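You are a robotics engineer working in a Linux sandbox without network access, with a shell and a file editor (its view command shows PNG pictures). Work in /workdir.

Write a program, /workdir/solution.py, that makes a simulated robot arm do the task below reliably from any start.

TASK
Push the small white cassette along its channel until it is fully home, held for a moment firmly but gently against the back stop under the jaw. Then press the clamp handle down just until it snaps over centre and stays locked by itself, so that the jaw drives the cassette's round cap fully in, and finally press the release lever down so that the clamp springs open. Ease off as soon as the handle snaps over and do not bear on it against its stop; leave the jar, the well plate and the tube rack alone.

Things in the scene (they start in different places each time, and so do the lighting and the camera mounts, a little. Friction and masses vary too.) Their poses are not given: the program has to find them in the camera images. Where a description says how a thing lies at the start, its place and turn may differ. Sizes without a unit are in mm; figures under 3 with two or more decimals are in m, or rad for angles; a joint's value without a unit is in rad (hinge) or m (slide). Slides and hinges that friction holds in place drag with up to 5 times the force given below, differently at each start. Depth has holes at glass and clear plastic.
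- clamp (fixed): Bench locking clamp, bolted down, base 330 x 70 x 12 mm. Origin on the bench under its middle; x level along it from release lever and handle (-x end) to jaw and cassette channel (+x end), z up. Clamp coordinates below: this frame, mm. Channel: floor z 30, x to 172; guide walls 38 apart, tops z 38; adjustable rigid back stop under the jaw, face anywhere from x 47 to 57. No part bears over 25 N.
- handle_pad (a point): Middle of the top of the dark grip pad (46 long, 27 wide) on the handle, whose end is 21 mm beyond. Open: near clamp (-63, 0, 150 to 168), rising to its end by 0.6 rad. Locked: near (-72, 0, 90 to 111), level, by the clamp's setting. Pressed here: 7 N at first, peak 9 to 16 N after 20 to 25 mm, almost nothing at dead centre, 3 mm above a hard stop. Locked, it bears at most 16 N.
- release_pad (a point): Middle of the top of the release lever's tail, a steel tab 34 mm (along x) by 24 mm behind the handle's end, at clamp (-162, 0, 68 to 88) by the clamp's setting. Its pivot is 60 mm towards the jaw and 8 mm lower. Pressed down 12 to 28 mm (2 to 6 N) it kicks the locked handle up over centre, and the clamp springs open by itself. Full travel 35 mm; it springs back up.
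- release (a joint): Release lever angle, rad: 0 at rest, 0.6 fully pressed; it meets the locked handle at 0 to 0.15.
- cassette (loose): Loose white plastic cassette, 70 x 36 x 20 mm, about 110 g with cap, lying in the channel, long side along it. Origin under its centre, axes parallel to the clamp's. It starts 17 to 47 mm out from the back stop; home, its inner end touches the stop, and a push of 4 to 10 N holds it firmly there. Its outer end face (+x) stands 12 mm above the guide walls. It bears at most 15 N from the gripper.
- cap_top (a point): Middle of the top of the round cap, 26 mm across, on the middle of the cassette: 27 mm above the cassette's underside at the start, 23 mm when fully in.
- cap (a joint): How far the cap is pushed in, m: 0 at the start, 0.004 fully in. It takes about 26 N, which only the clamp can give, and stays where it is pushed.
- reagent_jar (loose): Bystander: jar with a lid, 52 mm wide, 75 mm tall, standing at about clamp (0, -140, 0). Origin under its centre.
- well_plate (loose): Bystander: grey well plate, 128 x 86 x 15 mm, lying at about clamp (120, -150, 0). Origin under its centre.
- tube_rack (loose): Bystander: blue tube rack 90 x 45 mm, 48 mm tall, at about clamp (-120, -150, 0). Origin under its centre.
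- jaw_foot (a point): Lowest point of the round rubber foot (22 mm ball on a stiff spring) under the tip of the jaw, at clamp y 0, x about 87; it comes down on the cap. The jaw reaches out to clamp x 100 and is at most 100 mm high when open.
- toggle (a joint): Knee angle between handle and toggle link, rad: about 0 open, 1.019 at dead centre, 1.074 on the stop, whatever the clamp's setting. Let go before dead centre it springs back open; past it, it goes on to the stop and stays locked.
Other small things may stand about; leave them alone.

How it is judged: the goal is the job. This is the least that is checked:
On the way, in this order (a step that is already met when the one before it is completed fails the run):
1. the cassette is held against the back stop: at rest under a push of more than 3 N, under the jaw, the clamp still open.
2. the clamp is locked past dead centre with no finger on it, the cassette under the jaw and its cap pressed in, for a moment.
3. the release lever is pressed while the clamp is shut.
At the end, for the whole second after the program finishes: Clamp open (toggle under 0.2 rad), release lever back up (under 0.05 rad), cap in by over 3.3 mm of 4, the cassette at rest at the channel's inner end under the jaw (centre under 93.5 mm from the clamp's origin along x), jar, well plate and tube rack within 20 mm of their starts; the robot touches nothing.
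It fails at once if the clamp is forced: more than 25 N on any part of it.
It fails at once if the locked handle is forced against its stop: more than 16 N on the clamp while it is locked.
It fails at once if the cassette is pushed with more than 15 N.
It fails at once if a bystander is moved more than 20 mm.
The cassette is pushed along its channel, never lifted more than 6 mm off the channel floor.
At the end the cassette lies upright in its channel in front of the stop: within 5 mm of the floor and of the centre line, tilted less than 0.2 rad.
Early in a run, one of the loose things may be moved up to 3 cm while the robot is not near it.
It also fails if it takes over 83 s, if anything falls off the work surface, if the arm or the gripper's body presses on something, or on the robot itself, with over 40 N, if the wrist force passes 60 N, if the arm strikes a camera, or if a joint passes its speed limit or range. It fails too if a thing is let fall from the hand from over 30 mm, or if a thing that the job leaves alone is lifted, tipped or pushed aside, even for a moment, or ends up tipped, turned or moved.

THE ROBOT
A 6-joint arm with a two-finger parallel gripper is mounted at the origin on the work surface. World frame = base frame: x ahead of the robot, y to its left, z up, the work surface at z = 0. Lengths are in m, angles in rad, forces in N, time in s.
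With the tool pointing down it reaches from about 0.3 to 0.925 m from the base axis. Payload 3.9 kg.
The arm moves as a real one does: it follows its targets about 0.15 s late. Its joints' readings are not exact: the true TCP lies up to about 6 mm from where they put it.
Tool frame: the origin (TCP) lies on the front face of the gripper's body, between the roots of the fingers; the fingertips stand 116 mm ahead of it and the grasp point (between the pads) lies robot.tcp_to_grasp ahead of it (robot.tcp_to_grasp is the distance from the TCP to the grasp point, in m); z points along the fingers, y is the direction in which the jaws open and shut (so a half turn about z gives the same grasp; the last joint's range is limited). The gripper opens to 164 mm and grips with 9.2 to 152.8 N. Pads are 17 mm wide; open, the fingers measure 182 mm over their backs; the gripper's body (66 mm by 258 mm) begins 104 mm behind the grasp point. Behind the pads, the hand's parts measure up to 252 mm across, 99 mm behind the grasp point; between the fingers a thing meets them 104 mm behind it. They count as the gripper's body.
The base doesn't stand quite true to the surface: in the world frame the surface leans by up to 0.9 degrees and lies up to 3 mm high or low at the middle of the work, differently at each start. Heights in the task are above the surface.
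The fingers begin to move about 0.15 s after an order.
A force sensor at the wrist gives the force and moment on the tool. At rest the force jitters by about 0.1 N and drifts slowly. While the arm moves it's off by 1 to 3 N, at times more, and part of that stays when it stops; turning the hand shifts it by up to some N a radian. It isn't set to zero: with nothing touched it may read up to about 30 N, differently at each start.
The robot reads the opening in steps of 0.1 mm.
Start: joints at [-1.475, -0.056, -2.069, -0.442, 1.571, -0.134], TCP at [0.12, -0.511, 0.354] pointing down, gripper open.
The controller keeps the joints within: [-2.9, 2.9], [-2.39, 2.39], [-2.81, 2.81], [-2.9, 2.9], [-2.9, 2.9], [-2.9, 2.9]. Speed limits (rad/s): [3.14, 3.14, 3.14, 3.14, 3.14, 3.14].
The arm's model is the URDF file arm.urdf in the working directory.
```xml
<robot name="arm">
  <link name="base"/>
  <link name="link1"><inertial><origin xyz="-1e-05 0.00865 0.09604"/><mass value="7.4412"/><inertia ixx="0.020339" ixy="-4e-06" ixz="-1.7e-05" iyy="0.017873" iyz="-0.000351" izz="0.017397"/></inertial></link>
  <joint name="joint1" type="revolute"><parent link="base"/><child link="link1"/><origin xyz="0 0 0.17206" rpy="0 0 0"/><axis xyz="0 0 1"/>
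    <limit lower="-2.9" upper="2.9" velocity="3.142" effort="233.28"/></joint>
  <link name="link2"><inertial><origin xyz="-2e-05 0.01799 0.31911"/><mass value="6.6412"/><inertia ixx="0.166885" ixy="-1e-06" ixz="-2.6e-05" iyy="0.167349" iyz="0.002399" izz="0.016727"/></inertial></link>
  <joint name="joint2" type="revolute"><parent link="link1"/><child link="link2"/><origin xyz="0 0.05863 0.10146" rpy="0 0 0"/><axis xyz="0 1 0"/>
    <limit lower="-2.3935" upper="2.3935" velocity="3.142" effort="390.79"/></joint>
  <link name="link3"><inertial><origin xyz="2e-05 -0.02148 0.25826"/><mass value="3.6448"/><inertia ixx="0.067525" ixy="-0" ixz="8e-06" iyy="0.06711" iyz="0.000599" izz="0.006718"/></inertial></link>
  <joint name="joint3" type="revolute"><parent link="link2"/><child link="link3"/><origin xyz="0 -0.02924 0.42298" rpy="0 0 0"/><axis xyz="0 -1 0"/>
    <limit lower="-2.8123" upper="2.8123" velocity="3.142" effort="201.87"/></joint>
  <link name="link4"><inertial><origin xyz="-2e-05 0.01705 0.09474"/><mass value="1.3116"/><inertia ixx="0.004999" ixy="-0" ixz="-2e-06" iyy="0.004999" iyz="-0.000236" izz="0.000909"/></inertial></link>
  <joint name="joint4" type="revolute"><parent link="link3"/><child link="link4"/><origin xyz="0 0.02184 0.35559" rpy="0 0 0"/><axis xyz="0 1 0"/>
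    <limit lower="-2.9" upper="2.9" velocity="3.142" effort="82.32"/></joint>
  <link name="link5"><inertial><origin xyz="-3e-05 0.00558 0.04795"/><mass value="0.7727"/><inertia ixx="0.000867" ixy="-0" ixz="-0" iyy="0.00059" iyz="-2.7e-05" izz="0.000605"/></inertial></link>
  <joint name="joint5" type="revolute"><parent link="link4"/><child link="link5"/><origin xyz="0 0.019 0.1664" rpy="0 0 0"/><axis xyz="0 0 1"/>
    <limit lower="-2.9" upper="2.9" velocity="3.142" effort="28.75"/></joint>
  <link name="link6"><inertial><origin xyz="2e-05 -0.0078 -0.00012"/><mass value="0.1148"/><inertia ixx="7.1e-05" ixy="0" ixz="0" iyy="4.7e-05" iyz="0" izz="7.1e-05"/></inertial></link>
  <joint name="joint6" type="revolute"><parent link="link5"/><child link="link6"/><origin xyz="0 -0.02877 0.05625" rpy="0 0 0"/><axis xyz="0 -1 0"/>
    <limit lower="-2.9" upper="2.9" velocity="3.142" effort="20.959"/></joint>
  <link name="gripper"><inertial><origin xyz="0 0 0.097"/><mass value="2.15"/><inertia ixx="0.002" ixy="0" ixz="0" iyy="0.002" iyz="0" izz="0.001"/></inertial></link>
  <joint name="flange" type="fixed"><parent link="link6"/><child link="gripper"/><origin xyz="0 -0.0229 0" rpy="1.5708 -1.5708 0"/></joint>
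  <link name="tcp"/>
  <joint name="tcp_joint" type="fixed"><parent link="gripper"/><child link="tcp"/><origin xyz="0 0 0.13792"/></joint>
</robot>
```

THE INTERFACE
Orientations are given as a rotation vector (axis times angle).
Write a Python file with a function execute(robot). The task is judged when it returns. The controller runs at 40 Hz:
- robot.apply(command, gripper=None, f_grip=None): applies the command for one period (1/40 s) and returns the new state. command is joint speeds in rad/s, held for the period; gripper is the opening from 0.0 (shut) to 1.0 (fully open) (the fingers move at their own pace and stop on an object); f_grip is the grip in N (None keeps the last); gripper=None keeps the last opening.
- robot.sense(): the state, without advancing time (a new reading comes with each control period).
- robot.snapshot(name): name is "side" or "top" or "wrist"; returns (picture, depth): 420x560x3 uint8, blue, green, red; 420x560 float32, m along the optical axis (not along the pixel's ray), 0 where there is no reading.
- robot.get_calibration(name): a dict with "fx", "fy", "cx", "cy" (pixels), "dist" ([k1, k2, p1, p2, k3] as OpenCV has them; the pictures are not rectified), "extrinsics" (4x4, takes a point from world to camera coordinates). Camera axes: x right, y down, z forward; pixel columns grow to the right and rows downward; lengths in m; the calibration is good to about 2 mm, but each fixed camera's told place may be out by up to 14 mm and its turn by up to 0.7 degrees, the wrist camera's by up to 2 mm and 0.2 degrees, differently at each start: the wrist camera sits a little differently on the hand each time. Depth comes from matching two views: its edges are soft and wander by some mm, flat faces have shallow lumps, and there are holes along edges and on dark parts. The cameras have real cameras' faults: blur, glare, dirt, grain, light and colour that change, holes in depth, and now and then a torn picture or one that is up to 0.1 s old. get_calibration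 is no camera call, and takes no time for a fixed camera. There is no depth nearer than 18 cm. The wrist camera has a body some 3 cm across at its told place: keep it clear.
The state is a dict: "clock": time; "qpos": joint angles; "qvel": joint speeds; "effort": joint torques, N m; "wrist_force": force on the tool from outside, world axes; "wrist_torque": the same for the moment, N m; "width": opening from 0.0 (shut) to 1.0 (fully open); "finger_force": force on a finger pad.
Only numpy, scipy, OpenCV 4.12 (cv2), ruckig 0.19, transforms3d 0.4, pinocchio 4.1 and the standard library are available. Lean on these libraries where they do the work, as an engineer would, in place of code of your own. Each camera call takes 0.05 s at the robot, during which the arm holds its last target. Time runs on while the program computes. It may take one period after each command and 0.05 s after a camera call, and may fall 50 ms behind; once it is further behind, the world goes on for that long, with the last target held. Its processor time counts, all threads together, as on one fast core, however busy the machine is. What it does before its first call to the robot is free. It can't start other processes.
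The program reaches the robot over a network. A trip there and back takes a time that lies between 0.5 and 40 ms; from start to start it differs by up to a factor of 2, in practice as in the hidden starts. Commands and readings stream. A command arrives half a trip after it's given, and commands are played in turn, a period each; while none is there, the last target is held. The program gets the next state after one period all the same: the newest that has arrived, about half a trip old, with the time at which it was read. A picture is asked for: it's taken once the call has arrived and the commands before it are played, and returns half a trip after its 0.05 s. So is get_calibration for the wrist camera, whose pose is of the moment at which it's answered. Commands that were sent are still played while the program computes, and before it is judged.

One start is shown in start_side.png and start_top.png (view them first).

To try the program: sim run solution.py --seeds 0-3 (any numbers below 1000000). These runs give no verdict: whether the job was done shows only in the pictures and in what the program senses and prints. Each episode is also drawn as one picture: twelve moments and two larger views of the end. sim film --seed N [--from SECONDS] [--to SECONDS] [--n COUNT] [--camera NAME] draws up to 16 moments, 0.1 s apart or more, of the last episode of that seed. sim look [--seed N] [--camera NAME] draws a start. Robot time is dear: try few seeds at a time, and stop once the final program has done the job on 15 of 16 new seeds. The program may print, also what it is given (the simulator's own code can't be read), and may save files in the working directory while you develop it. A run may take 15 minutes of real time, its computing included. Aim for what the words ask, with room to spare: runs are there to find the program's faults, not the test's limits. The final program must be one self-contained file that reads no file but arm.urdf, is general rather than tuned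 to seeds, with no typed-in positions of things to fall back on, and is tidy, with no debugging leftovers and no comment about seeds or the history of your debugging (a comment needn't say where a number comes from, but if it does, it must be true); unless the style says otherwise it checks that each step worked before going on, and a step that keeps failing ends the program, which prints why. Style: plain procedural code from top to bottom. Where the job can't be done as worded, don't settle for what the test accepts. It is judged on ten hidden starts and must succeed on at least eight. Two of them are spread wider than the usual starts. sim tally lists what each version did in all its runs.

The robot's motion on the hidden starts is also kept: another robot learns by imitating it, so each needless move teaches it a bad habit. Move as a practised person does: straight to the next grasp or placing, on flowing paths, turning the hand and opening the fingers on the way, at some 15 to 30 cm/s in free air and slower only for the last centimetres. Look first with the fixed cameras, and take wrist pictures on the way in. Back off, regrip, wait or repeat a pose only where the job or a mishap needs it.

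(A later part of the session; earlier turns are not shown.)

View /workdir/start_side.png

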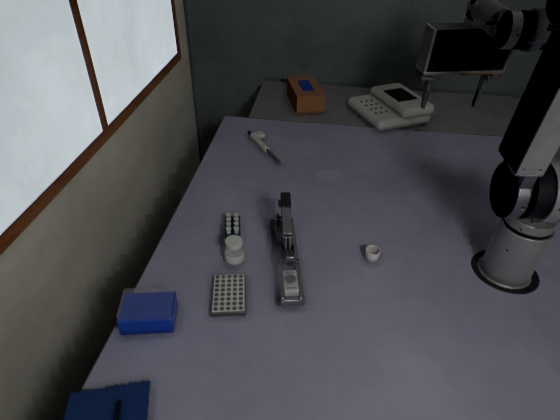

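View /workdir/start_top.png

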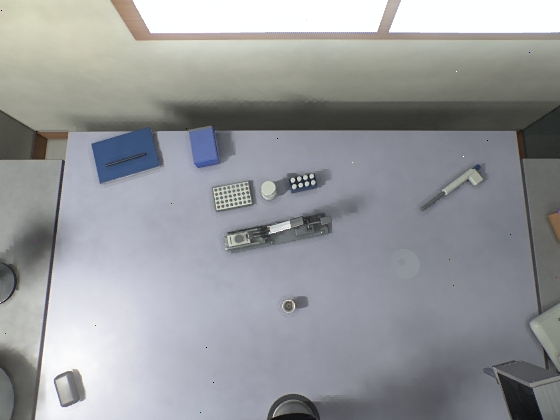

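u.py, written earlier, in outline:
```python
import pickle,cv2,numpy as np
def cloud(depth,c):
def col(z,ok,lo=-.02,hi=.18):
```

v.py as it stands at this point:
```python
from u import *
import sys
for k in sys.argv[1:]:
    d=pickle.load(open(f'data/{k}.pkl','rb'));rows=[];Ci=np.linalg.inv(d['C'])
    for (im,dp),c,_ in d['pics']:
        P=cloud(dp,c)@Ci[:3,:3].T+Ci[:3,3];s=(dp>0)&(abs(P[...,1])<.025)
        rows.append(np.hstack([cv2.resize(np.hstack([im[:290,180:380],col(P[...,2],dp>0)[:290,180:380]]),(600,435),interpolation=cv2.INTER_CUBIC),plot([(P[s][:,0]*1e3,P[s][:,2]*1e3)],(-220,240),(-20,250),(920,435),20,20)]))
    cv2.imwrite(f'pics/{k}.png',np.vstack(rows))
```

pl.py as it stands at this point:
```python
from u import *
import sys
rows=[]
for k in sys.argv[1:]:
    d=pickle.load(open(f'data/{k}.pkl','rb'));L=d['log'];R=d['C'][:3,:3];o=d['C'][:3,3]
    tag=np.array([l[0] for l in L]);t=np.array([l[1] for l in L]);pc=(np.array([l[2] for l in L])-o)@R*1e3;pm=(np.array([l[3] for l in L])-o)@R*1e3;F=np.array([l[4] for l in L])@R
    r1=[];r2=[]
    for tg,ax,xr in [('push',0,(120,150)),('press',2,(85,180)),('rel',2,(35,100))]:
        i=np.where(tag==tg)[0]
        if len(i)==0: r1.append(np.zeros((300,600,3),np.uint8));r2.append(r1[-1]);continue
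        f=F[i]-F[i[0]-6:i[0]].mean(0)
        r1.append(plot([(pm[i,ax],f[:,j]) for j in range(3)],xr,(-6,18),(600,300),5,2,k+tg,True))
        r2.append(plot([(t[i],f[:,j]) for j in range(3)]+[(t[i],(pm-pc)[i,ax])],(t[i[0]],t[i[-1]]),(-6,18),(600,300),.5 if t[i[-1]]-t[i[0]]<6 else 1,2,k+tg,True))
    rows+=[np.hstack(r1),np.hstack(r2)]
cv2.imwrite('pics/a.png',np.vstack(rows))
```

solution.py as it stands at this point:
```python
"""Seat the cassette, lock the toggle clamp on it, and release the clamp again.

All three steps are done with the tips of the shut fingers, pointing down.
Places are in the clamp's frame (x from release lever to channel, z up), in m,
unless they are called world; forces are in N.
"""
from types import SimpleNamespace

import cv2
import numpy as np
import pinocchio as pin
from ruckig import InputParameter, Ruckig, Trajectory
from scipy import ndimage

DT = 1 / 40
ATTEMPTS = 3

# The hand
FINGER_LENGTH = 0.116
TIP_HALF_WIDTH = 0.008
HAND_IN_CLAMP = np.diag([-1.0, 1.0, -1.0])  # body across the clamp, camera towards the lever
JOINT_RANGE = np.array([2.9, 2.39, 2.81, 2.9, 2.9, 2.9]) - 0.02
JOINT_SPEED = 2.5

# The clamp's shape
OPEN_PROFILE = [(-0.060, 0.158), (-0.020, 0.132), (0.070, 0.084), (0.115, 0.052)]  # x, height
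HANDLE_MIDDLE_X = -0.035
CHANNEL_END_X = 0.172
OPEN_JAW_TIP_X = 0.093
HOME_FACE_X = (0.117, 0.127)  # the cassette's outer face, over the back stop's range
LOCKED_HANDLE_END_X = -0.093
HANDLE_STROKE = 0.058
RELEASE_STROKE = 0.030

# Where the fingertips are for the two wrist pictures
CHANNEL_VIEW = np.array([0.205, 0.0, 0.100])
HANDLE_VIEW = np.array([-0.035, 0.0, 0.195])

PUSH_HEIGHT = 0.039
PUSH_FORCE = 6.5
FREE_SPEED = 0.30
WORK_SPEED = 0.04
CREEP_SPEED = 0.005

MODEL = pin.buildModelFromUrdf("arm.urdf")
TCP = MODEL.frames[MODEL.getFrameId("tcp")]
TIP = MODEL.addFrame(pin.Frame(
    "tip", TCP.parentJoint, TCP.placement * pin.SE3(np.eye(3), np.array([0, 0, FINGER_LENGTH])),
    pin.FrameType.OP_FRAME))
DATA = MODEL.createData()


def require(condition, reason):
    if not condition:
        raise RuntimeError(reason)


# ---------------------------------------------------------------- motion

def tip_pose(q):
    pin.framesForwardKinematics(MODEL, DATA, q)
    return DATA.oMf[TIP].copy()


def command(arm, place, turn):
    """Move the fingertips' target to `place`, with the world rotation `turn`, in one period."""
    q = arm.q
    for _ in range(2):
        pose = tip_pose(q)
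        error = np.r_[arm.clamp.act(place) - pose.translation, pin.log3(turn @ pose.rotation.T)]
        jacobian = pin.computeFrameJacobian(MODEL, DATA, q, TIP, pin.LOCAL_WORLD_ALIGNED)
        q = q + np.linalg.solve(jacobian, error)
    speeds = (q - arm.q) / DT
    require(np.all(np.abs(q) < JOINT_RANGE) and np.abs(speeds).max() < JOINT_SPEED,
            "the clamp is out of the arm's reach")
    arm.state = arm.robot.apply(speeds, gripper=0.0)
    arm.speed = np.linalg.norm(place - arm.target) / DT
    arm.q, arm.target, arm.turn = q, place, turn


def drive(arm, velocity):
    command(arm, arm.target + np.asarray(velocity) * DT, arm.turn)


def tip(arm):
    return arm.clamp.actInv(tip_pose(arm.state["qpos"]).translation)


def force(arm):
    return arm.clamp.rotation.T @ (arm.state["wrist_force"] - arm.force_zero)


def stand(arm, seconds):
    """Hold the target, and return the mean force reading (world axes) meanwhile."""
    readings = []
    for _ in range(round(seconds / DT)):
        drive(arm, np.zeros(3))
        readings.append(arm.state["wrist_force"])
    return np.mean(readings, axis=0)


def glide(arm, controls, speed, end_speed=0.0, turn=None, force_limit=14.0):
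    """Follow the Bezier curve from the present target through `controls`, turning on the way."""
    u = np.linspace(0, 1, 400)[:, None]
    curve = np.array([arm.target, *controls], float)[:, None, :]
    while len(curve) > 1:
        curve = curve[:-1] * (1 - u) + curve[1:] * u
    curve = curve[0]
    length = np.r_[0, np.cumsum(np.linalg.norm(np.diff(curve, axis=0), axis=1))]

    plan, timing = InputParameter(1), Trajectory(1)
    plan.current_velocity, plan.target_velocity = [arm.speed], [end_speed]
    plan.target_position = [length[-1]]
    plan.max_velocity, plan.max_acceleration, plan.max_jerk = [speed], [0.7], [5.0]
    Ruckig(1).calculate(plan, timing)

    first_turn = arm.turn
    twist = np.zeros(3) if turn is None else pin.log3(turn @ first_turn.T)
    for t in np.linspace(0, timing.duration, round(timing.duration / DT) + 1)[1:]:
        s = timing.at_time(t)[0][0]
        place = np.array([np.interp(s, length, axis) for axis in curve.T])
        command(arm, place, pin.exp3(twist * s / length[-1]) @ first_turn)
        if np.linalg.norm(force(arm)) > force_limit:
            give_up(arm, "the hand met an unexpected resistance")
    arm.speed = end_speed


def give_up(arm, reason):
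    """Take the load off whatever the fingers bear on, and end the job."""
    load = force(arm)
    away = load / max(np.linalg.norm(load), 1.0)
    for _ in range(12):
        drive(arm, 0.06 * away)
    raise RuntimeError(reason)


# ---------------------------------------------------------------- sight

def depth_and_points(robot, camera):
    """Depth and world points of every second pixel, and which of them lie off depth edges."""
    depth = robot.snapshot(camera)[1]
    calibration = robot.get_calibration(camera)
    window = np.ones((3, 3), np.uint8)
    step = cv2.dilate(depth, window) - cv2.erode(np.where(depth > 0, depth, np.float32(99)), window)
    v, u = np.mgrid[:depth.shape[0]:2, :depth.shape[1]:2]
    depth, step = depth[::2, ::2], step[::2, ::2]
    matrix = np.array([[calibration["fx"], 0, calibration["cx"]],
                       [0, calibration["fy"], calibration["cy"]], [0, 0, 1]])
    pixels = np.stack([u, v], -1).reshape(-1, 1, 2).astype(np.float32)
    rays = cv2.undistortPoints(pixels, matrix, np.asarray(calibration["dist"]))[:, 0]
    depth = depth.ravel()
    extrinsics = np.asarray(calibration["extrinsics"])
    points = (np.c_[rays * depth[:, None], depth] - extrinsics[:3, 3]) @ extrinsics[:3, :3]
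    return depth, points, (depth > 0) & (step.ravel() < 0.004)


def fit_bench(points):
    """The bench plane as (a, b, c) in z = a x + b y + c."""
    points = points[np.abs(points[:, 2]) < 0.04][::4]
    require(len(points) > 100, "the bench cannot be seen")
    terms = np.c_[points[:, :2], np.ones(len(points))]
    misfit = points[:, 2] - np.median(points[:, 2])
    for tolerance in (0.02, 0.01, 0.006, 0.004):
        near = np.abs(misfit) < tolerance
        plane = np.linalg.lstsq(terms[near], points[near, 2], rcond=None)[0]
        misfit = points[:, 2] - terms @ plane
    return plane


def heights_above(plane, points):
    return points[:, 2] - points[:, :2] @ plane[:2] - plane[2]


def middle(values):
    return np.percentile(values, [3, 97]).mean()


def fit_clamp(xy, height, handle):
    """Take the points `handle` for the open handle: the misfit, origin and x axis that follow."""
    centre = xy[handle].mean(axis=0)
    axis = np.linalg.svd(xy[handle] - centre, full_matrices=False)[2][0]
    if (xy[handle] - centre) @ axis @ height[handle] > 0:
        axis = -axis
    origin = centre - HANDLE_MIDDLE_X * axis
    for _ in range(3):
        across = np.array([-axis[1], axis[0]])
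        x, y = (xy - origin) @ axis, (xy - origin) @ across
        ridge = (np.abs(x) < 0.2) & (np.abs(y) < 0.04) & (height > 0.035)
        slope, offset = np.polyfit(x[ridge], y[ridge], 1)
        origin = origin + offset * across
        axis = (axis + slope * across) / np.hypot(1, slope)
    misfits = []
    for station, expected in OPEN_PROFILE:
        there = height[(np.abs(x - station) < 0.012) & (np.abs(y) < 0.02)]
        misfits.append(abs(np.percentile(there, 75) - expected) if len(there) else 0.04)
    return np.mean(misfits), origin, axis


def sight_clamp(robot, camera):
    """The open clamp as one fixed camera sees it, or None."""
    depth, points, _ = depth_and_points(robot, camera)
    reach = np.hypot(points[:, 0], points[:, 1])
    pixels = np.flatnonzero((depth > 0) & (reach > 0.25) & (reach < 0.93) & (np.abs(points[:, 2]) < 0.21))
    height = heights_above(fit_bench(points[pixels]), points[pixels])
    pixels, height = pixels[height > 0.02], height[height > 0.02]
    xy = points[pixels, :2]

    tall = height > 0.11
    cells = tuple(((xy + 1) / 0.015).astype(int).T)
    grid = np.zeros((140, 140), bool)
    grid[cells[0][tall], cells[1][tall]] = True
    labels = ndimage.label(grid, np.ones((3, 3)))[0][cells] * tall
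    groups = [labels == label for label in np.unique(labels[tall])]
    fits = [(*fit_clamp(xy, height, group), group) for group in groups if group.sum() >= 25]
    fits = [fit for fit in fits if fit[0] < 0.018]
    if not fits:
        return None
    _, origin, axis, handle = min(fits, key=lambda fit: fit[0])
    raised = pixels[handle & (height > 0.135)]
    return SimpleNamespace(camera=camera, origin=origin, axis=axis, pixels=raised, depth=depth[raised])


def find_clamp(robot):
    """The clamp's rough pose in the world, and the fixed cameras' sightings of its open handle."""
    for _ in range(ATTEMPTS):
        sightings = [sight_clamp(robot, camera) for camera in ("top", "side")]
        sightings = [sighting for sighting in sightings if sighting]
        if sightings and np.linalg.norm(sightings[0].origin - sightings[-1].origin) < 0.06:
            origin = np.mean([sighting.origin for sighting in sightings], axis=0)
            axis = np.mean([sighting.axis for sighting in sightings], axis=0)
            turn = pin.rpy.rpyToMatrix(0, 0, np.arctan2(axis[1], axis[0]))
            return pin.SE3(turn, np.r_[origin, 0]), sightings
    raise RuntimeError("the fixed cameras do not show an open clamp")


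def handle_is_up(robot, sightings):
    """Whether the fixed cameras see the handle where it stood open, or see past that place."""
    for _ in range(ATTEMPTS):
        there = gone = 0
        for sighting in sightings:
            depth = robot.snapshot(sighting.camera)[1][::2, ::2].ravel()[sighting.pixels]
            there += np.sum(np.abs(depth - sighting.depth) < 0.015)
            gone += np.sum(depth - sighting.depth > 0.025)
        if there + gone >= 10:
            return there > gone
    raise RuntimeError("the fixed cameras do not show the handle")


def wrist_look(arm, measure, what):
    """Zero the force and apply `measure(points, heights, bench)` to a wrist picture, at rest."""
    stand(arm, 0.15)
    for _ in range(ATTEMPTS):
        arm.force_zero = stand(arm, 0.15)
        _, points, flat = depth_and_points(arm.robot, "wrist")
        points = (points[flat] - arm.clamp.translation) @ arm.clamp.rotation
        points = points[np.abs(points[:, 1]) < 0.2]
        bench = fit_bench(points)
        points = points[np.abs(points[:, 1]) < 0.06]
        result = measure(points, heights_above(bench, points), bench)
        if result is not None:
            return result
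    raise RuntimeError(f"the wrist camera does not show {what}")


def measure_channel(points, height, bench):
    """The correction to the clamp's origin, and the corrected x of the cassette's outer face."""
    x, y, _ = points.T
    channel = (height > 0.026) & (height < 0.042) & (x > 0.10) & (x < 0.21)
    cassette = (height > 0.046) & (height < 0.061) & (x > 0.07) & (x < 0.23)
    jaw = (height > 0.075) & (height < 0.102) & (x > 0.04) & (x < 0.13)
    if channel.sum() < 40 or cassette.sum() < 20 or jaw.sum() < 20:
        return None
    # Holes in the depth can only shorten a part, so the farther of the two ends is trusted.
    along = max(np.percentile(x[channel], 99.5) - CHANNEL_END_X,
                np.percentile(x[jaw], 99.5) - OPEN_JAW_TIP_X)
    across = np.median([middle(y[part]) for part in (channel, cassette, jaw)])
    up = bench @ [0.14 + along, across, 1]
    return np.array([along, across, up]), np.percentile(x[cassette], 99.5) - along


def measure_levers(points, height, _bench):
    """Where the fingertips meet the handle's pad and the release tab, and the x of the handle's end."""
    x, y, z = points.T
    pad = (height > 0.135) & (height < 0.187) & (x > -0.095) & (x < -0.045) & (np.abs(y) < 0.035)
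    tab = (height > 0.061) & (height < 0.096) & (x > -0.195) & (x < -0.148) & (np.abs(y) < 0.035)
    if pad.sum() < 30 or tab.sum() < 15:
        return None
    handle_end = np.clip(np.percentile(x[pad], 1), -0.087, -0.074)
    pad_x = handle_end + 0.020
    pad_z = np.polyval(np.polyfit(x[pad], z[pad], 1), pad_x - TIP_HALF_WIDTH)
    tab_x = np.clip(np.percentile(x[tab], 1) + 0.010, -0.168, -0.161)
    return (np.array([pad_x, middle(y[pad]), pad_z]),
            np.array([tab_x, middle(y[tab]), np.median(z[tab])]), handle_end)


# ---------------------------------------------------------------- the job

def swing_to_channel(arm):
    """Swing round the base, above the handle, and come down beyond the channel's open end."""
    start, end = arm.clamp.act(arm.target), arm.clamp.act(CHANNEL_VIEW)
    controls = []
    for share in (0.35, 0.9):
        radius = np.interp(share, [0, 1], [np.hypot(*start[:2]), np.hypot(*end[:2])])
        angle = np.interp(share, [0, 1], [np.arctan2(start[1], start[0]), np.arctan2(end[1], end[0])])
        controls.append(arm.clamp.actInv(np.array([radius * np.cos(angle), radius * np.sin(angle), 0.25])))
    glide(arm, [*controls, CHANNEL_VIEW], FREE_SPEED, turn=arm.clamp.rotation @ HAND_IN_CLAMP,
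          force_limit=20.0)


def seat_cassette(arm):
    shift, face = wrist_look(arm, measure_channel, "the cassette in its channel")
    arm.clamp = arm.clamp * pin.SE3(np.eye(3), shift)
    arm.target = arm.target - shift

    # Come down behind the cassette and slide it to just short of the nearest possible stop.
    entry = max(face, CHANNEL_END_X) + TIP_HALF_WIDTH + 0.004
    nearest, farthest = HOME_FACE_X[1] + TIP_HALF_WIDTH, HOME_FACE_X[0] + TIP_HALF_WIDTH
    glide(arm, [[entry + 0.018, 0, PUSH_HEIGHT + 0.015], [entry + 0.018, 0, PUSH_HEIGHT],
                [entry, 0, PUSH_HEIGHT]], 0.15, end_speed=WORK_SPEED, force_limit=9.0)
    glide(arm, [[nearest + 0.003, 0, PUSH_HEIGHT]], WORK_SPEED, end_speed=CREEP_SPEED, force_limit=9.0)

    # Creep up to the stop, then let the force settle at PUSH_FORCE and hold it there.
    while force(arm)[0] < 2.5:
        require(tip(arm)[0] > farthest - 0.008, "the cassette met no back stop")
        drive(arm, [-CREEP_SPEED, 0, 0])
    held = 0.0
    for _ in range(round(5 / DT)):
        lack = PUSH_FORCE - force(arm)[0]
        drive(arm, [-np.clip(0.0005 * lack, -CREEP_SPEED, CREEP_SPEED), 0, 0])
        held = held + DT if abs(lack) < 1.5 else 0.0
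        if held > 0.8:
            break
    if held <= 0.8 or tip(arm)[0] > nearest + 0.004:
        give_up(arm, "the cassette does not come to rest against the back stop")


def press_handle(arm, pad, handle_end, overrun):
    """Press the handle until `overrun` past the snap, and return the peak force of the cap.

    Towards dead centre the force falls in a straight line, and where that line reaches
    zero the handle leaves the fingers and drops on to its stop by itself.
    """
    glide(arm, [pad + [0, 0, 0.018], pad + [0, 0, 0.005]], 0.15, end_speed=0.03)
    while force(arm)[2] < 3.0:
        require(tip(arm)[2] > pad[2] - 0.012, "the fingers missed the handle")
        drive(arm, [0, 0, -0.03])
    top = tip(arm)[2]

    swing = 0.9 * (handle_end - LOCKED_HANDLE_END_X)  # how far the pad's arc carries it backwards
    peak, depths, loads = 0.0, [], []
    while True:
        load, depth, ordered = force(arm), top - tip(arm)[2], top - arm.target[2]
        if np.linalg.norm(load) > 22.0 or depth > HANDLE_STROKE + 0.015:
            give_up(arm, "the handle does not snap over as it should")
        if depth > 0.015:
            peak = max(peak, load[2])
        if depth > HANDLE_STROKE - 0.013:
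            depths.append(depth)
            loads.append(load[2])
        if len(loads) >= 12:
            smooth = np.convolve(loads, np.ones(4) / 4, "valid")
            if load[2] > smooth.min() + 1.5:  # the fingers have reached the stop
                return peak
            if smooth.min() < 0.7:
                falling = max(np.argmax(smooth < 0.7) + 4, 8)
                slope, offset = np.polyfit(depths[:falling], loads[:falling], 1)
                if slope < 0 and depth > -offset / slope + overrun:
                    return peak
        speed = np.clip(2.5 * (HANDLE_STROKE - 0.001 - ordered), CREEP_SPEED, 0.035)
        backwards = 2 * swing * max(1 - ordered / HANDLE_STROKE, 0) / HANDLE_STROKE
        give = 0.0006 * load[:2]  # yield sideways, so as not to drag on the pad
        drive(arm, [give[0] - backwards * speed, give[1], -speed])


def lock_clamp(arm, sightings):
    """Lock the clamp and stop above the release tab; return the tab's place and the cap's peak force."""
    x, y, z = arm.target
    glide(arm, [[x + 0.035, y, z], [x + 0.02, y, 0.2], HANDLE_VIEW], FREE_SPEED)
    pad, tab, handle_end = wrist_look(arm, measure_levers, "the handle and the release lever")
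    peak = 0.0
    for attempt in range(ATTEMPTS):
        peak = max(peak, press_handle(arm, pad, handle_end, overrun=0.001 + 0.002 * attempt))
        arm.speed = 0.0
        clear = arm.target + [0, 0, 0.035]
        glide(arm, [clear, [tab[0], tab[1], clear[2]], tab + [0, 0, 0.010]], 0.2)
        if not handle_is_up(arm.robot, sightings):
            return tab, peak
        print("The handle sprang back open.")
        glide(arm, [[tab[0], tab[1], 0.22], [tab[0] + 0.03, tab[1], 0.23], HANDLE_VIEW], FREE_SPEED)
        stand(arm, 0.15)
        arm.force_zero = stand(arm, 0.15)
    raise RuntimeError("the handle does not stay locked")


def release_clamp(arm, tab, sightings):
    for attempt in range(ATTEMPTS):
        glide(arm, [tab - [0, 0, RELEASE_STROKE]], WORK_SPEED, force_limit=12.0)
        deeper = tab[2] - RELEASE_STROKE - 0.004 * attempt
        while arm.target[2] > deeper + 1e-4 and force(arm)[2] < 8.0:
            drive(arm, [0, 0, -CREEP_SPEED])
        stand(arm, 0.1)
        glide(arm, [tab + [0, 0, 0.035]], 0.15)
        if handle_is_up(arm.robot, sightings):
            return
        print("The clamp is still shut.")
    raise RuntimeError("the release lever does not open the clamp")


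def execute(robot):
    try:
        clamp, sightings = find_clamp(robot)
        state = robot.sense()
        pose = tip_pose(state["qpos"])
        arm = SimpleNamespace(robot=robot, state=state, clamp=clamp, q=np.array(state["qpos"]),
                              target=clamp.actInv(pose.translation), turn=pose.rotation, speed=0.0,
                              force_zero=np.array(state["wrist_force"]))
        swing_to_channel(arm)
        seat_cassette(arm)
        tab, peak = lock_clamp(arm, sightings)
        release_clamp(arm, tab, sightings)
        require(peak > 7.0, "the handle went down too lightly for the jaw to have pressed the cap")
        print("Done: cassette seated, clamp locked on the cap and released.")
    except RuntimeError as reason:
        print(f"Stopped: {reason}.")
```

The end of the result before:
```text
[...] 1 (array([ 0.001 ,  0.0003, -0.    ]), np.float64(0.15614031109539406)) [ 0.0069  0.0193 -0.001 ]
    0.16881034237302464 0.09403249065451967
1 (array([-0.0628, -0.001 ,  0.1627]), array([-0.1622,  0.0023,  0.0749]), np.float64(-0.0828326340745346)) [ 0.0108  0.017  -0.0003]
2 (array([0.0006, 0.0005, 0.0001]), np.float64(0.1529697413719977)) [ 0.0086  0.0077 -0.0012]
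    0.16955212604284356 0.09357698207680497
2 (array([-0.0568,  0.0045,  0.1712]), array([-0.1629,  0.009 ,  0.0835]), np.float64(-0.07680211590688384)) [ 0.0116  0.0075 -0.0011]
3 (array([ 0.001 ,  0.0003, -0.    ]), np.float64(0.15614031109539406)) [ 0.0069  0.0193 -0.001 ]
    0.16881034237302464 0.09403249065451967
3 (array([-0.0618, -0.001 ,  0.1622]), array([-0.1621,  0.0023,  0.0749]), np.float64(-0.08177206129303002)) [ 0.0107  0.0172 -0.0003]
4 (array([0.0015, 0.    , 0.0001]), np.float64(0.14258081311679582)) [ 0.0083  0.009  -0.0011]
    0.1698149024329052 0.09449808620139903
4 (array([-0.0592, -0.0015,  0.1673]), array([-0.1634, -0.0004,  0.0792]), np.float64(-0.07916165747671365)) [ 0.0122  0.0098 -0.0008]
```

```bash
cd /workdir; python3 - <<'E'
s=open('solution.py').read()
s=s.replace("OPEN_JAW_TIP_X = 0.093","OPEN_JAW_TIP_X = 0.096")
s=s.replace("""    along = max(np.percentile(x[channel], 99.5) - CHANNEL_END_X,
                np.percentile(x[jaw], 99.5) - OPEN_JAW_TIP_X)""","""    along = EDGE_LOSS + max(np.percentile(x[channel], 99.5) - CHANNEL_END_X,
                            np.percentile(x[jaw], 99.5) - OPEN_JAW_TIP_X)""")
s=s.replace("np.percentile(x[cassette], 99.5) - along","np.percentile(x[cassette], 99.5) + EDGE_LOSS - along")
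s=s.replace("HANDLE_VIEW = np.array([-0.035, 0.0, 0.195])\n","HANDLE_VIEW = np.array([-0.035, 0.0, 0.195])\nEDGE_LOSS = 0.002  # a part looks shorter by this once the soft depth edges are dropped\n")
s=s.replace("group.sum() >= 25","group.sum() >= 15")
open('solution.py','w').write(s)
E
cat > tail.py <<'E'

import pickle as _pk
_L=[];_T=[''];_P=[];_A=[None];_N={}
_cmd=command
def command(arm,place,turn):
    _cmd(arm,place,turn);_A[0]=arm
    _L.append((_T[0],arm.state['clock'],arm.clamp.act(place),tip_pose(arm.state['qpos']).translation,arm.state['wrist_force'].copy(),arm.force_zero.copy(),arm.q))
def _wrap(name,tag,after):
    f=globals()[name]
    def g(*a,**k):
        if tag:_T[0]=tag
        r=f(*a,**k);_N.setdefault(name,[]).append(r)
        if after:_T[0]=after
        return r
    globals()[name]=g
_wrap('seat_cassette','push','fly');_wrap('press_handle','press','lift');_wrap('release_clamp','rel','');_wrap('measure_channel','','');_wrap('measure_levers','','');_wrap('handle_is_up','','')
_ex=execute
class _R:
    def __init__(s,r):s.r=r
    def __getattr__(s,n):return getattr(s.r,n)
    def snapshot(s,n):
        x=s.r.snapshot(n);_P.append([x,None,n]);return x
    def get_calibration(s,n):
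        c=s.r.get_calibration(n);_P[-1][1]=c;return c
def execute(robot):
    _ex(_R(robot));arm=_A[0];n=len(_L)
    if CHECK and arm:
        x,y,z=arm.target;_T[0]='chk'
        glide(arm,[[x,0,.3],[.15,0,.3],CHANNEL_VIEW],.3);stand(arm,.3);arm.robot.snapshot('wrist');arm.robot.get_calibration('wrist')
    import os
    k=0
    while os.path.exists(f'data/r{k}.pkl'):k+=1
    _pk.dump({'log':_L[:n],'pics':_P,'C':arm.clamp.homogeneous if arm else None,'N':_N},open(f'data/r{k}.pkl','wb'));print('r',k)
E
cat > st.py <<'E'
from u import *
import sys
np.set_printoptions(precision=1,suppress=True,linewidth=200)
for k in sys.argv[1:]:
    d=pickle.load(open(f'data/{k}.pkl','rb'));L=d['log'];R=d['C'][:3,:3];o=d['C'][:3,3];N=d['N']
    tag=np.array([l[0] for l in L]);t=np.array([l[1] for l in L]);pm=(np.array([l[3] for l in L])-o)@R*1e3;F=np.array([l[4]-l[5] for l in L])@R;n=np.linalg.norm(F,axis=1)
    try:
        i=np.where(tag=='push')[0][14:];j=np.where(tag=='press')[0];j=j[t[j]>t[j[0]]+.35];li=np.where(tag=='lift')[0];r=np.where(tag=='rel')[0]
        tab=N['measure_levers'][-1][1]*1e3;pad=N['measure_levers'][-1][0]*1e3;zt=pm[j[np.argmax(F[j,2]>3)],2];zl=pm[np.r_[j,li[:12]],2].min()
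        s=f"{k} sh{N['measure_channel'][-1][0]*1e3} face{N['measure_channel'][-1][1]*1e3:.0f} | x{pm[i[-1],0]:.1f} hold{F[i[-25:],0].mean():.1f} max{n[i].max():.1f} | pad{pad} touch{zt-pad[2]:+.1f} stroke{zt-zl:.1f} low-tab{zl-tab[2]:.1f} pk{F[j,2].max():.1f}/{n[j].max():.1f} endF{F[j[-4:],2].mean():.2f} aft{F[li[:8],2].max():.1f} | tab{tab} rel{n[r].max():.1f} up{[int(x) for x in N['handle_is_up']]} T{t[-1]:.1f}"
        (im,dp),c,nm=d['pics'][-1]
        if nm=='wrist':
            P=((cloud(dp,c)-o)@R*1e3)[dp>0];P=P[abs(P[:,1])<9];top=np.median(P[(P[:,0]>106)&(P[:,0]<114),2]);cap=P[(P[:,0]>95)&(P[:,0]<101)&(P[:,2]<62),2]
            s+=f" | face{np.percentile(P[(P[:,2]>44)&(P[:,2]<56)&(P[:,0]>100)&(P[:,0]<190),0],99):.1f} cap{np.percentile(cap,60)-top:.1f}"
        print(s)
    except Exception as e: print(k,'incomplete',repr(e),tag[-1],pm[-1],N)
E
cat > pl.py <<'E'
from u import *
import sys
rows=[]
for k in sys.argv[1:]:
    d=pickle.load(open(f'data/{k}.pkl','rb'));L=d['log'];R=d['C'][:3,:3];o=d['C'][:3,3]
    tag=np.array([l[0] for l in L]);t=np.array([l[1] for l in L]);pm=(np.array([l[3] for l in L])-o)@R*1e3;F=np.array([l[4]-l[5] for l in L])@R
    v=np.r_[0,np.linalg.norm(np.diff(pm,axis=0),axis=1)/np.diff(t)]
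    rows.append(np.hstack([plot([(t,F[:,j]) for j in range(3)]+[(t,v/20)],(0,22),(-6,17),(1300,300),1,2,k,True),plot([(pm[:,0],pm[:,2])],(-200,240),(0,264),(500,300),50,50,'',True)]))
cv2.imwrite('pics/a.png',np.vstack(rows))
E
mk(){ (cat solution.py; echo CHECK=$1; cat tail.py) > dev.py; }; mk 1; sim run dev.py --seeds 2-5 | grep -v drawn; python3 st.py r0 r1 r2 r3; python3 pl.py r0 r1 r2 r3
```

View /workdir/pics/a.png

```text
seed 2: ran (22.48 s)
  peaks (forces smoothed over 0.04 s; joint_speed as a share of its limit): {'wrist_N': 11.6, 'joint_speed': 0.3}
  printed:
    Done: cassette seated, clamp locked on the cap and released.
    r 1
seed 3: ran (22.76 s)
  peaks (forces smoothed over 0.04 s; joint_speed as a share of its limit): {'wrist_N': 11.05, 'joint_speed': 0.24}
  printed:
    Done: cassette seated, clamp locked on the cap and released.
    r 2
seed 4: ran (21.88 s, 0.05 s of it while the program computed)
  peaks (forces smoothed over 0.04 s; joint_speed as a share of its limit): {'wrist_N': 11.33, 'joint_speed': 0.24}
  printed:
    Done: cassette seated, clamp locked on the cap and released.
    r 0
seed 5: ran (22.72 s, 0.06 s of it while the program computed)
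  peaks (forces smoothed over 0.04 s; joint_speed as a share of its limit): {'wrist_N': 11.16, 'joint_speed': 0.23}
  printed:
    Done: cassette seated, clamp locked on the cap and released.
    r 3
4 run
r0 sh[ 3.5 -2.5 -5.1] face160 | x132.1 hold6.3 max6.5 | pad[-61.3  -0.2 164.2] touch+2.2 stroke62.3 low-tab27.4 pk10.9/11.5 endF0.36 aft0.4 | tab[-161.9    2.3   76.6] rel4.8 up[0, 1] T17.8 | face124.5 cap3.6
r1 sh[-7.  13.5 -0.8] face147 | x129.1 hold6.4 max6.6 | pad[-59.5  -2.2 166.2] touch-2.5 stroke61.6 low-tab22.9 pk12.0/12.5 endF-0.03 aft1.3 | tab[-163.3    0.2   79.2] rel5.2 up[0, 1] T18.5 | face123.7 cap2.6
r2 sh[ 8.7  2.  -4.2] face153 | x126.7 hold6.2 max6.6 | pad[-62.   -2.1 161.6] touch-2.2 stroke61.4 low-tab22.9 pk11.6/11.9 endF0.14 aft0.6 | tab[-162.2   -3.5   75. ] rel5.2 up[0, 1] T18.7 | face119.6 cap0.4
r3 sh[ 4.   2.3 -5.4] face151 | x128.4 hold6.3 max6.5 | pad[-64.5  -2.6 160. ] touch+0.8 stroke63.2 low-tab26.2 pk10.6/11.2 endF-0.21 aft0.1 | tab[-162.8   -2.7   71.5] rel4.4 up[0, 1] T18.6 | face119.6 cap1.5
```

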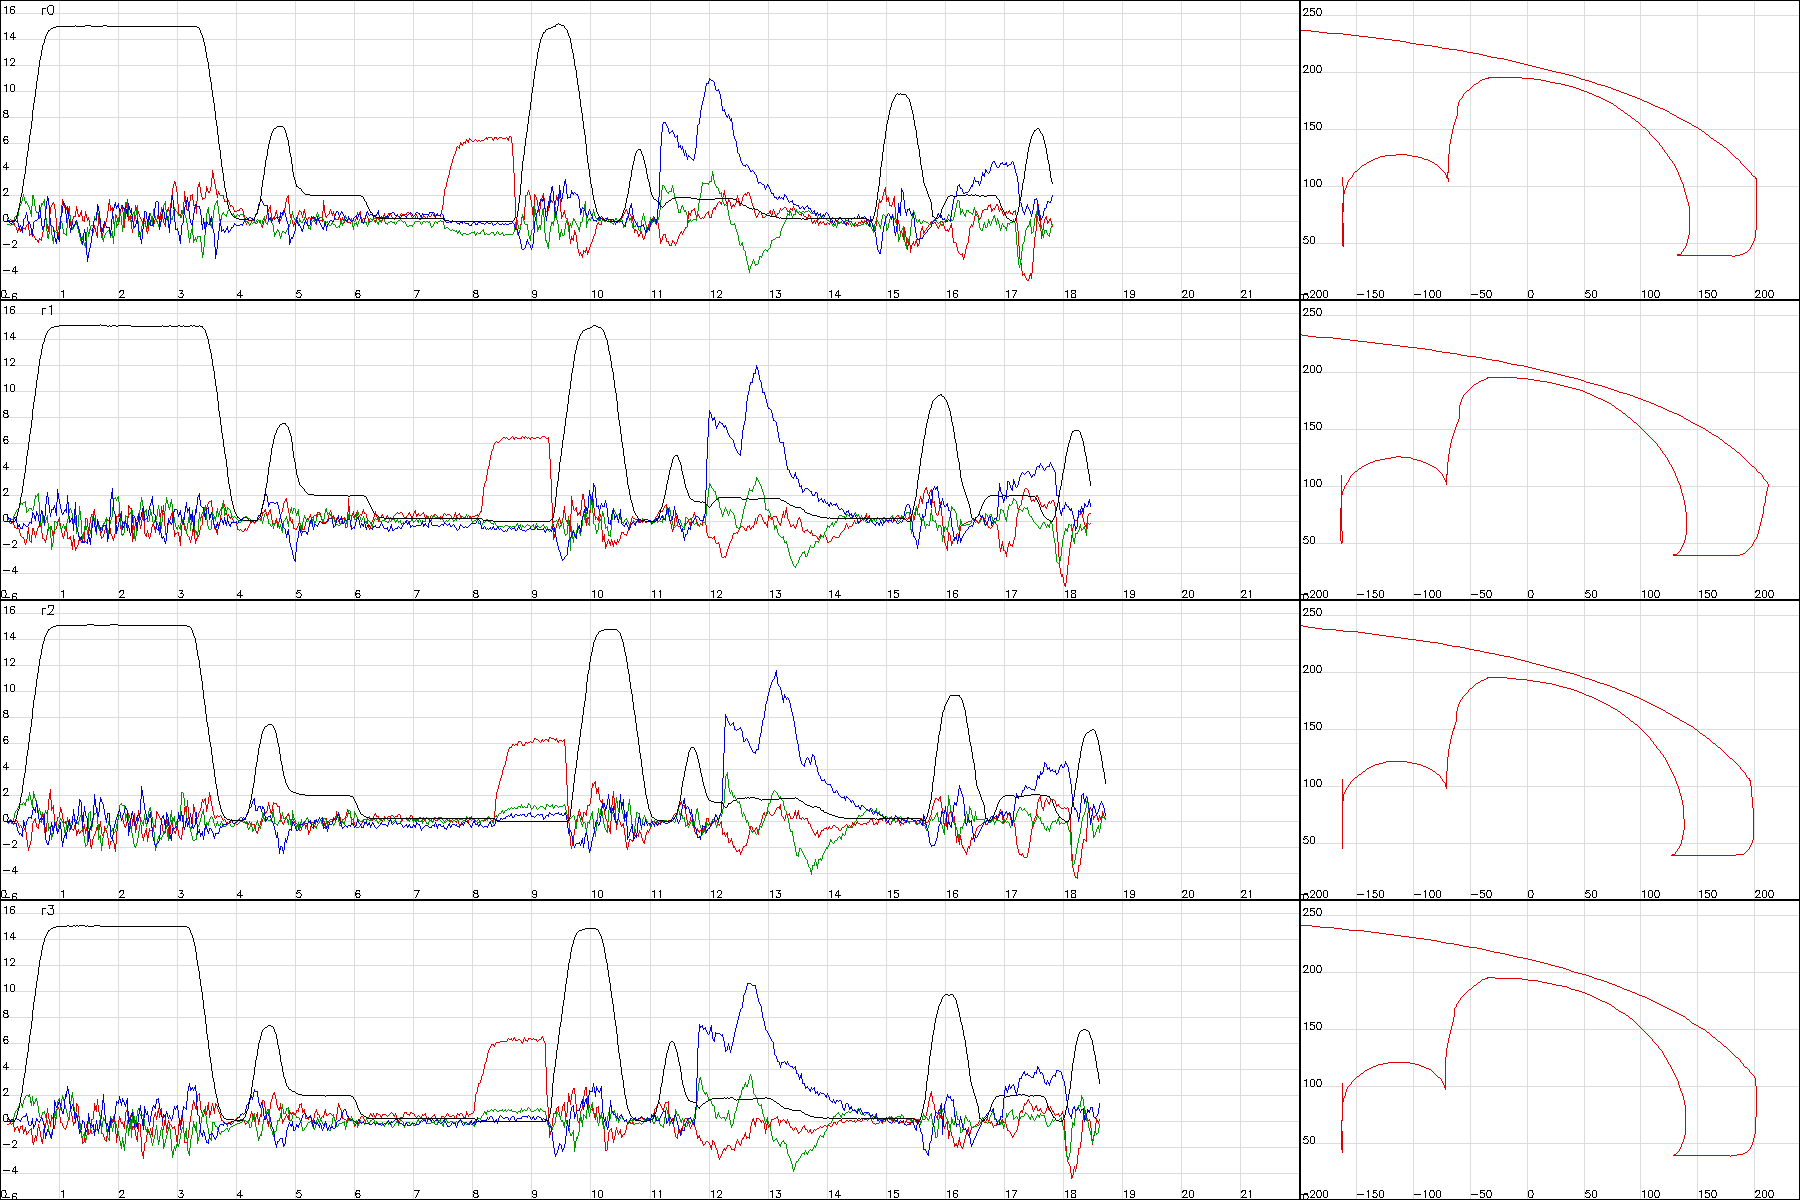

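```bash
cd /workdir; cat > z.py <<'E'
from u import *
import sys
out=[]
for k in sys.argv[1:]:
    d=pickle.load(open(f'data/{k}.pkl','rb'));L=d['log'];R=d['C'][:3,:3];o=d['C'][:3,3]
    tag=np.array([l[0] for l in L]);pm=(np.array([l[3] for l in L])-o)@R*1e3;F=np.array([l[4]-l[5] for l in L])@R
    i=np.where(tag=='press')[0];z=pm[i[0]:i[-1]+12,2].min();j=np.arange(i[-1],i[-1]+7)
    out.append(plot([(pm[j,2]-z,F[j,2]),([0],[0]),(pm[i,2]-z,F[i,2])],(-1,17),(-1.5,5),(450,260),1,.5,k,True))
out+=[out[-1]*0]*(-len(out)%4)
cv2.imwrite('pics/a.png',np.vstack([np.hstack(out[i:i+4]) for i in range(0,len(out),4)]))
E
python3 z.py r0 r1 r2 r3; cat > v.py <<'E'
from u import *
import sys
rows=[]
for k in sys.argv[1:]:
    d=pickle.load(open(f'data/{k}.pkl','rb'));Ci=np.linalg.inv(d['C']);r=[]
    w=[p for p in d['pics'] if p[2]=='wrist']
    for (im,dp),c,_ in (w[0],w[-1]):
        P=cloud(dp,c)@Ci[:3,:3].T+Ci[:3,3];s=(dp>0)&(abs(P[...,1])<.008)
        r+=[cv2.resize(im[30:230,220:340],(180,300),interpolation=cv2.INTER_CUBIC),plot([(P[s][:,0]*1e3,P[s][:,2]*1e3)],(70,180),(25,70),(660,300),10,5,k)]
    rows.append(np.hstack(r))
cv2.imwrite('pics/b.png',np.vstack(rows))
E
python3 v.py r0 r1 r2 r3
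```

View /workdir/pics/a.png

View /workdir/pics/b.png

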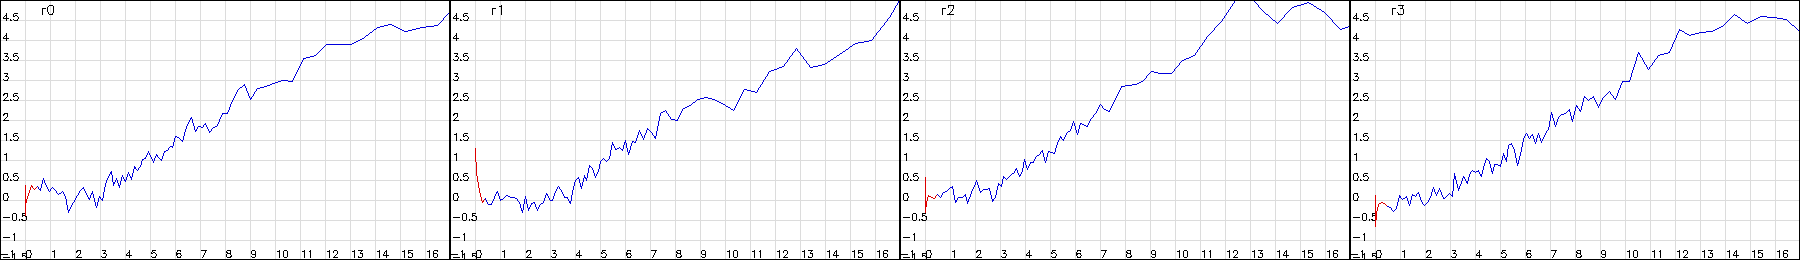

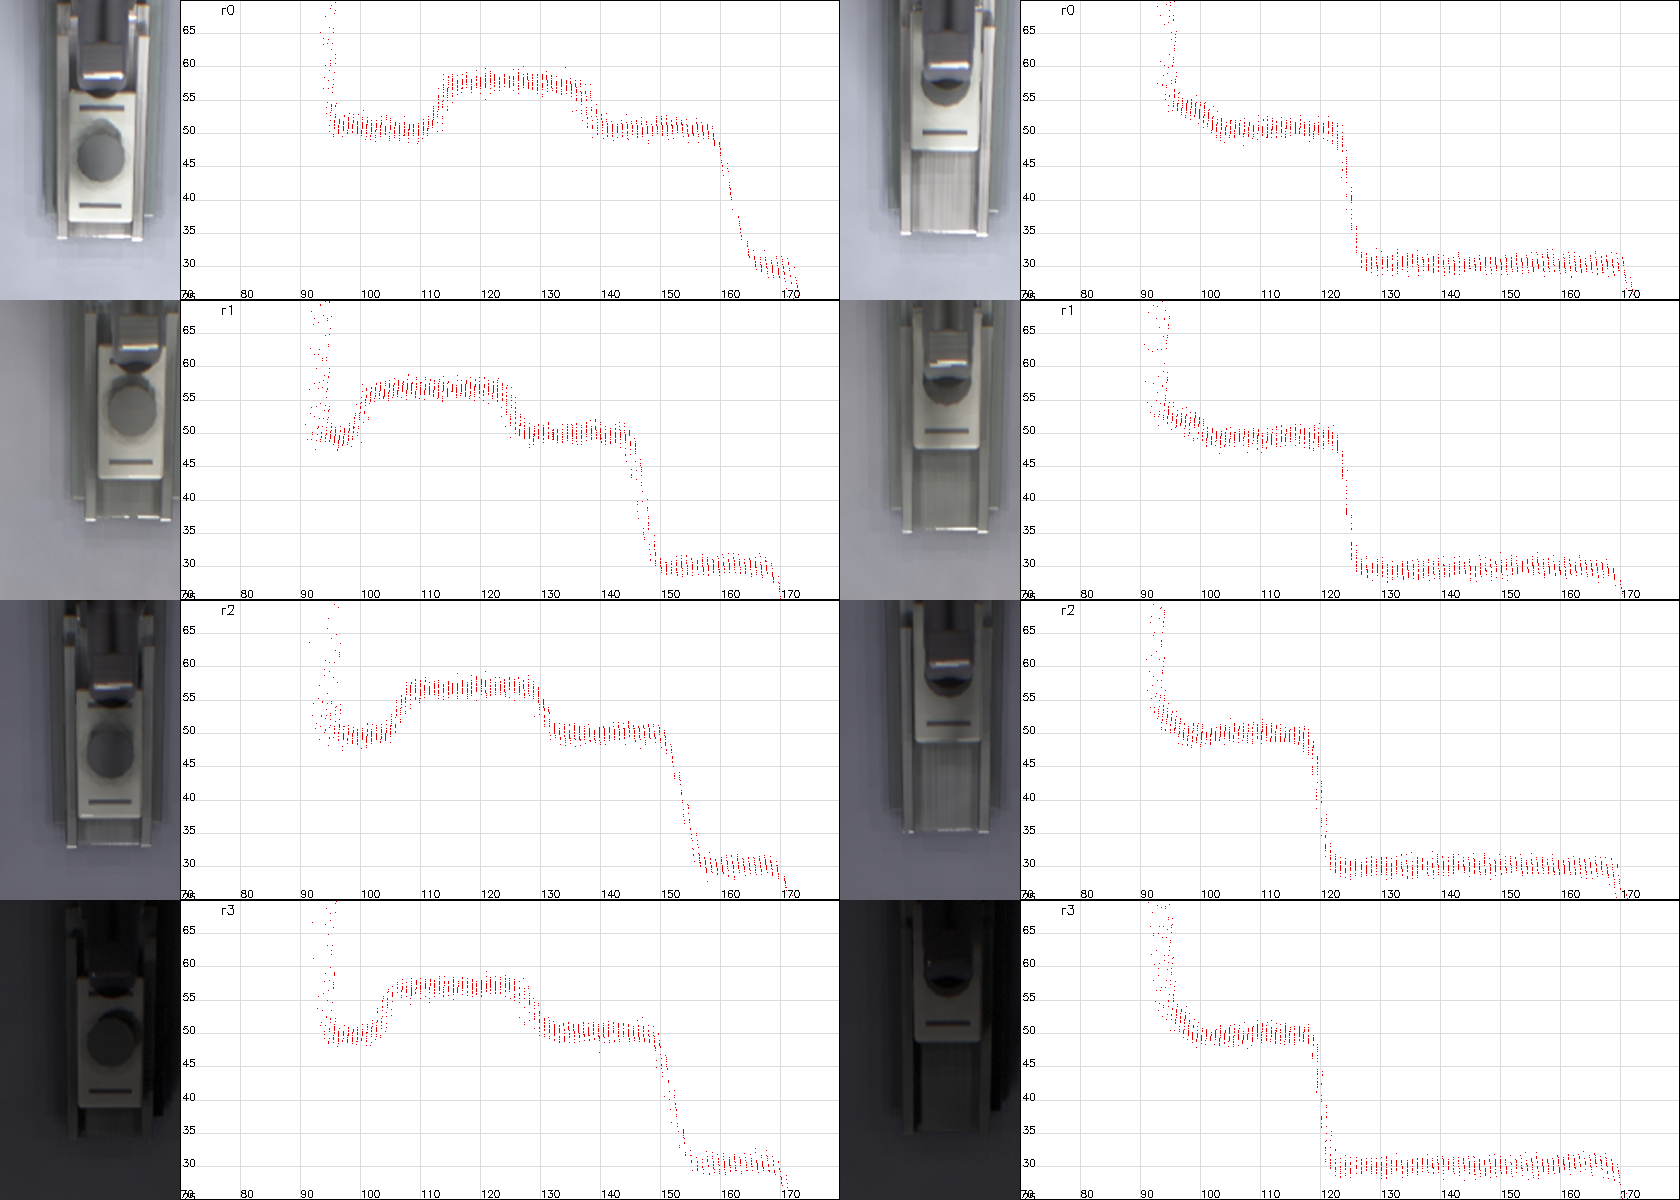

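```bash
cd /workdir; python3 - <<'E'
s=open('solution.py').read()
def rep(a,b):
    global s
    assert a in s,a
    s=s.replace(a,b)
rep('''def press_handle(arm, pad, handle_end, overrun):
    """Press the handle until `overrun` past the snap, and return the peak force of the cap.

    Towards dead centre the force falls in a straight line, and where that line reaches
    zero the handle leaves the fingers and drops on to its stop by itself.
    """
    glide(arm, [pad + [0, 0, 0.018], pad + [0, 0, 0.005]], 0.15, end_speed=0.03)
    while force(arm)[2] < 3.0:
        require(tip(arm)[2] > pad[2] - 0.012, "the fingers missed the handle")
        drive(arm, [0, 0, -0.03])
    top = tip(arm)[2]

''','''def touch_handle(arm, pad):
    """Come down on the pad, and return the height at which the fingers meet it."""
    glide(arm, [pad + [0, 0, 0.018], pad + [0, 0, 0.005]], 0.15, end_speed=0.03)
    while force(arm)[2] < 3.0:
        require(tip(arm)[2] > pad[2] - 0.012, "the fingers missed the handle")
        drive(arm, [0, 0, -0.03])
    return tip(arm)[2]


def press_handle(arm, top, handle_end, overrun):
    """Press the handle from `top` until `overrun` past the snap; return the peak force on the way.

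    Towards dead centre the force falls in a straight line, and where that line reaches
    zero the handle leaves the fingers and drops on to its stop by itself.
    """
''')
rep('''                falling = max(np.argmax(smooth < 0.7) + 4, 8)
                slope, offset = np.polyfit(depths[:falling], loads[:falling], 1)
''','''                last = max(np.argmax(smooth < 0.7) + 4, 8)
                falling = slice(min(np.argmax(smooth < 2.5), last - 8), last)
                slope, offset = np.polyfit(depths[falling], loads[falling], 1)
''')
rep('''    pad, tab, handle_end = wrist_look(''','''    pad, seen_tab, handle_end = wrist_look(''')
rep('''        peak = max(peak, press_handle(arm, pad, handle_end, overrun=0.001 + 0.002 * attempt))
''','''        top = touch_handle(arm, pad)
        tab = seen_tab + [0, 0, top - pad[2]]  # the touch corrects the camera's heights
        peak = max(peak, press_handle(arm, top, handle_end, overrun=0.0003 + 0.002 * attempt))
''')
rep("[[nearest + 0.003, 0, PUSH_HEIGHT]]","[[nearest + 0.004, 0, PUSH_HEIGHT]]")
rep("tip(arm)[0] > nearest + 0.004","tip(arm)[0] > nearest + 0.005")
open('solution.py','w').write(s)
E
sed -i "s/_wrap('press_handle','press','lift')/_wrap('touch_handle','press','');_wrap('press_handle','','lift')/" tail.py
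sed -i 's/low-tab{zl-tab\[2\]:.1f}/low-tab{zl-tab[2]-zt+pad[2]:.1f}/' st.py
cat > reach.py <<'E'
import numpy as np,pinocchio as pin,solution as S
from types import SimpleNamespace as NS
q0=np.array([-1.475,-.056,-2.069,-.442,1.571,-.134])
class R:
    def apply(s,v,gripper): s.q=s.q+v*S.DT;s.Q.append(s.q);s.v=max(s.v,abs(v).max());return {'qpos':s.q,'wrist_force':np.zeros(3)}
for x in (.38,.55,.7):
  for y in (-.17,.17):
    for a in (50,90,130):
        r=R();r.q=q0;r.Q=[];r.v=0;C=pin.SE3(pin.rpy.rpyToMatrix(0,0,np.radians(a)),np.array([x,y,0]));p=S.tip_pose(q0)
        arm=NS(robot=r,state=None,clamp=C,q=q0,target=C.actInv(p.translation),turn=p.rotation,speed=0.,force_zero=np.zeros(3))
        try:
            S.swing_to_channel(arm);P=np.array([C.actInv(S.tip_pose(q).translation) for q in r.Q]);k=(P[:,0]>-.13)&(P[:,0]<-.04)
            for t in ([.13,0,.04],[-.035,0,.195],[-.165,0,.04]):S.glide(arm,[t],.3)
            print(x,y,a,np.abs(r.Q).max(0).round(2),round(r.v,2),P[k,2].min().round(3))
        except RuntimeError as e: print(x,y,a,e,r.q.round(2))
E
python3 reach.py
(sed 's/overrun=0.0003 + 0.002 \* attempt/overrun=0.0003 - 0.004 * (attempt == 0)/; s/smooth.min() < 0.7:/smooth.min() < (0.7 if overrun > 0 else 2.2):/; s/argmax(smooth < 0.7)/argmax(smooth < (0.7 if overrun > 0 else 2.2))/; s/argmax(smooth < 2.5)/argmax(smooth < (2.5 if overrun > 0 else 4))/; s/glide(arm, \[tab - \[0, 0, RELEASE_STROKE\]\]/glide(arm, [tab - [0, 0, RELEASE_STROKE if attempt else 0.004]]/; s/deeper = tab\[2\] - RELEASE_STROKE - 0.004 \* attempt/deeper = tab[2] - 0.038 * attempt/' solution.py; echo CHECK=0; cat tail.py) > dev2.py; sim run dev2.py --seeds 6 | grep -v drawn;  sed -i 's/(0,22)/(0,max(22,t[-1]))/' pl.py; python3 pl.py r4
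```

View /workdir/pics/a.png

```text
0.38 -0.17 50 [1.47 0.31 2.68 1.3  1.57 2.11] 1.25 0.229
0.38 -0.17 90 [1.47 0.45 2.74 1.33 1.57 1.48] 1.17 0.232
0.38 -0.17 130 the clamp is out of the arm's reach [-0.36 -0.82 -2.78 -0.39  1.57  0.53]
0.38 0.17 50 the clamp is out of the arm's reach [ 0.04 -0.37 -2.77 -0.83  1.57  2.31]
0.38 0.17 90 [1.47 0.43 2.74 1.33 1.57 2.22] 1.32 0.21
0.38 0.17 130 [1.47 0.65 2.69 1.31 1.57 1.62] 1.13 0.22
0.55 -0.17 50 [1.47 0.52 2.33 1.13 1.57 2.15] 0.92 0.219
0.55 -0.17 90 [1.47 0.53 2.28 1.1  1.57 1.51] 0.73 0.228
seed 6: ran (21.76 s)
  peaks (forces smoothed over 0.04 s; joint_speed as a share of its limit): {'wrist_N': 11.73, 'joint_speed': 0.23}
  printed:
    The clamp is still shut.
    Done: cassette seated, clamp locked on the cap and released.
    r 4
1 run
Traceback (most recent call last):
  File "/workdir/reach.py", line 14, in <module>
    print(x,y,a,np.abs(r.Q).max(0).round(2),round(r.v,2),P[k,2].min().round(3))
                                                         ~~~~~~~~~~^^
ValueError: zero-size array to reduction operation minimum which has no identity
```

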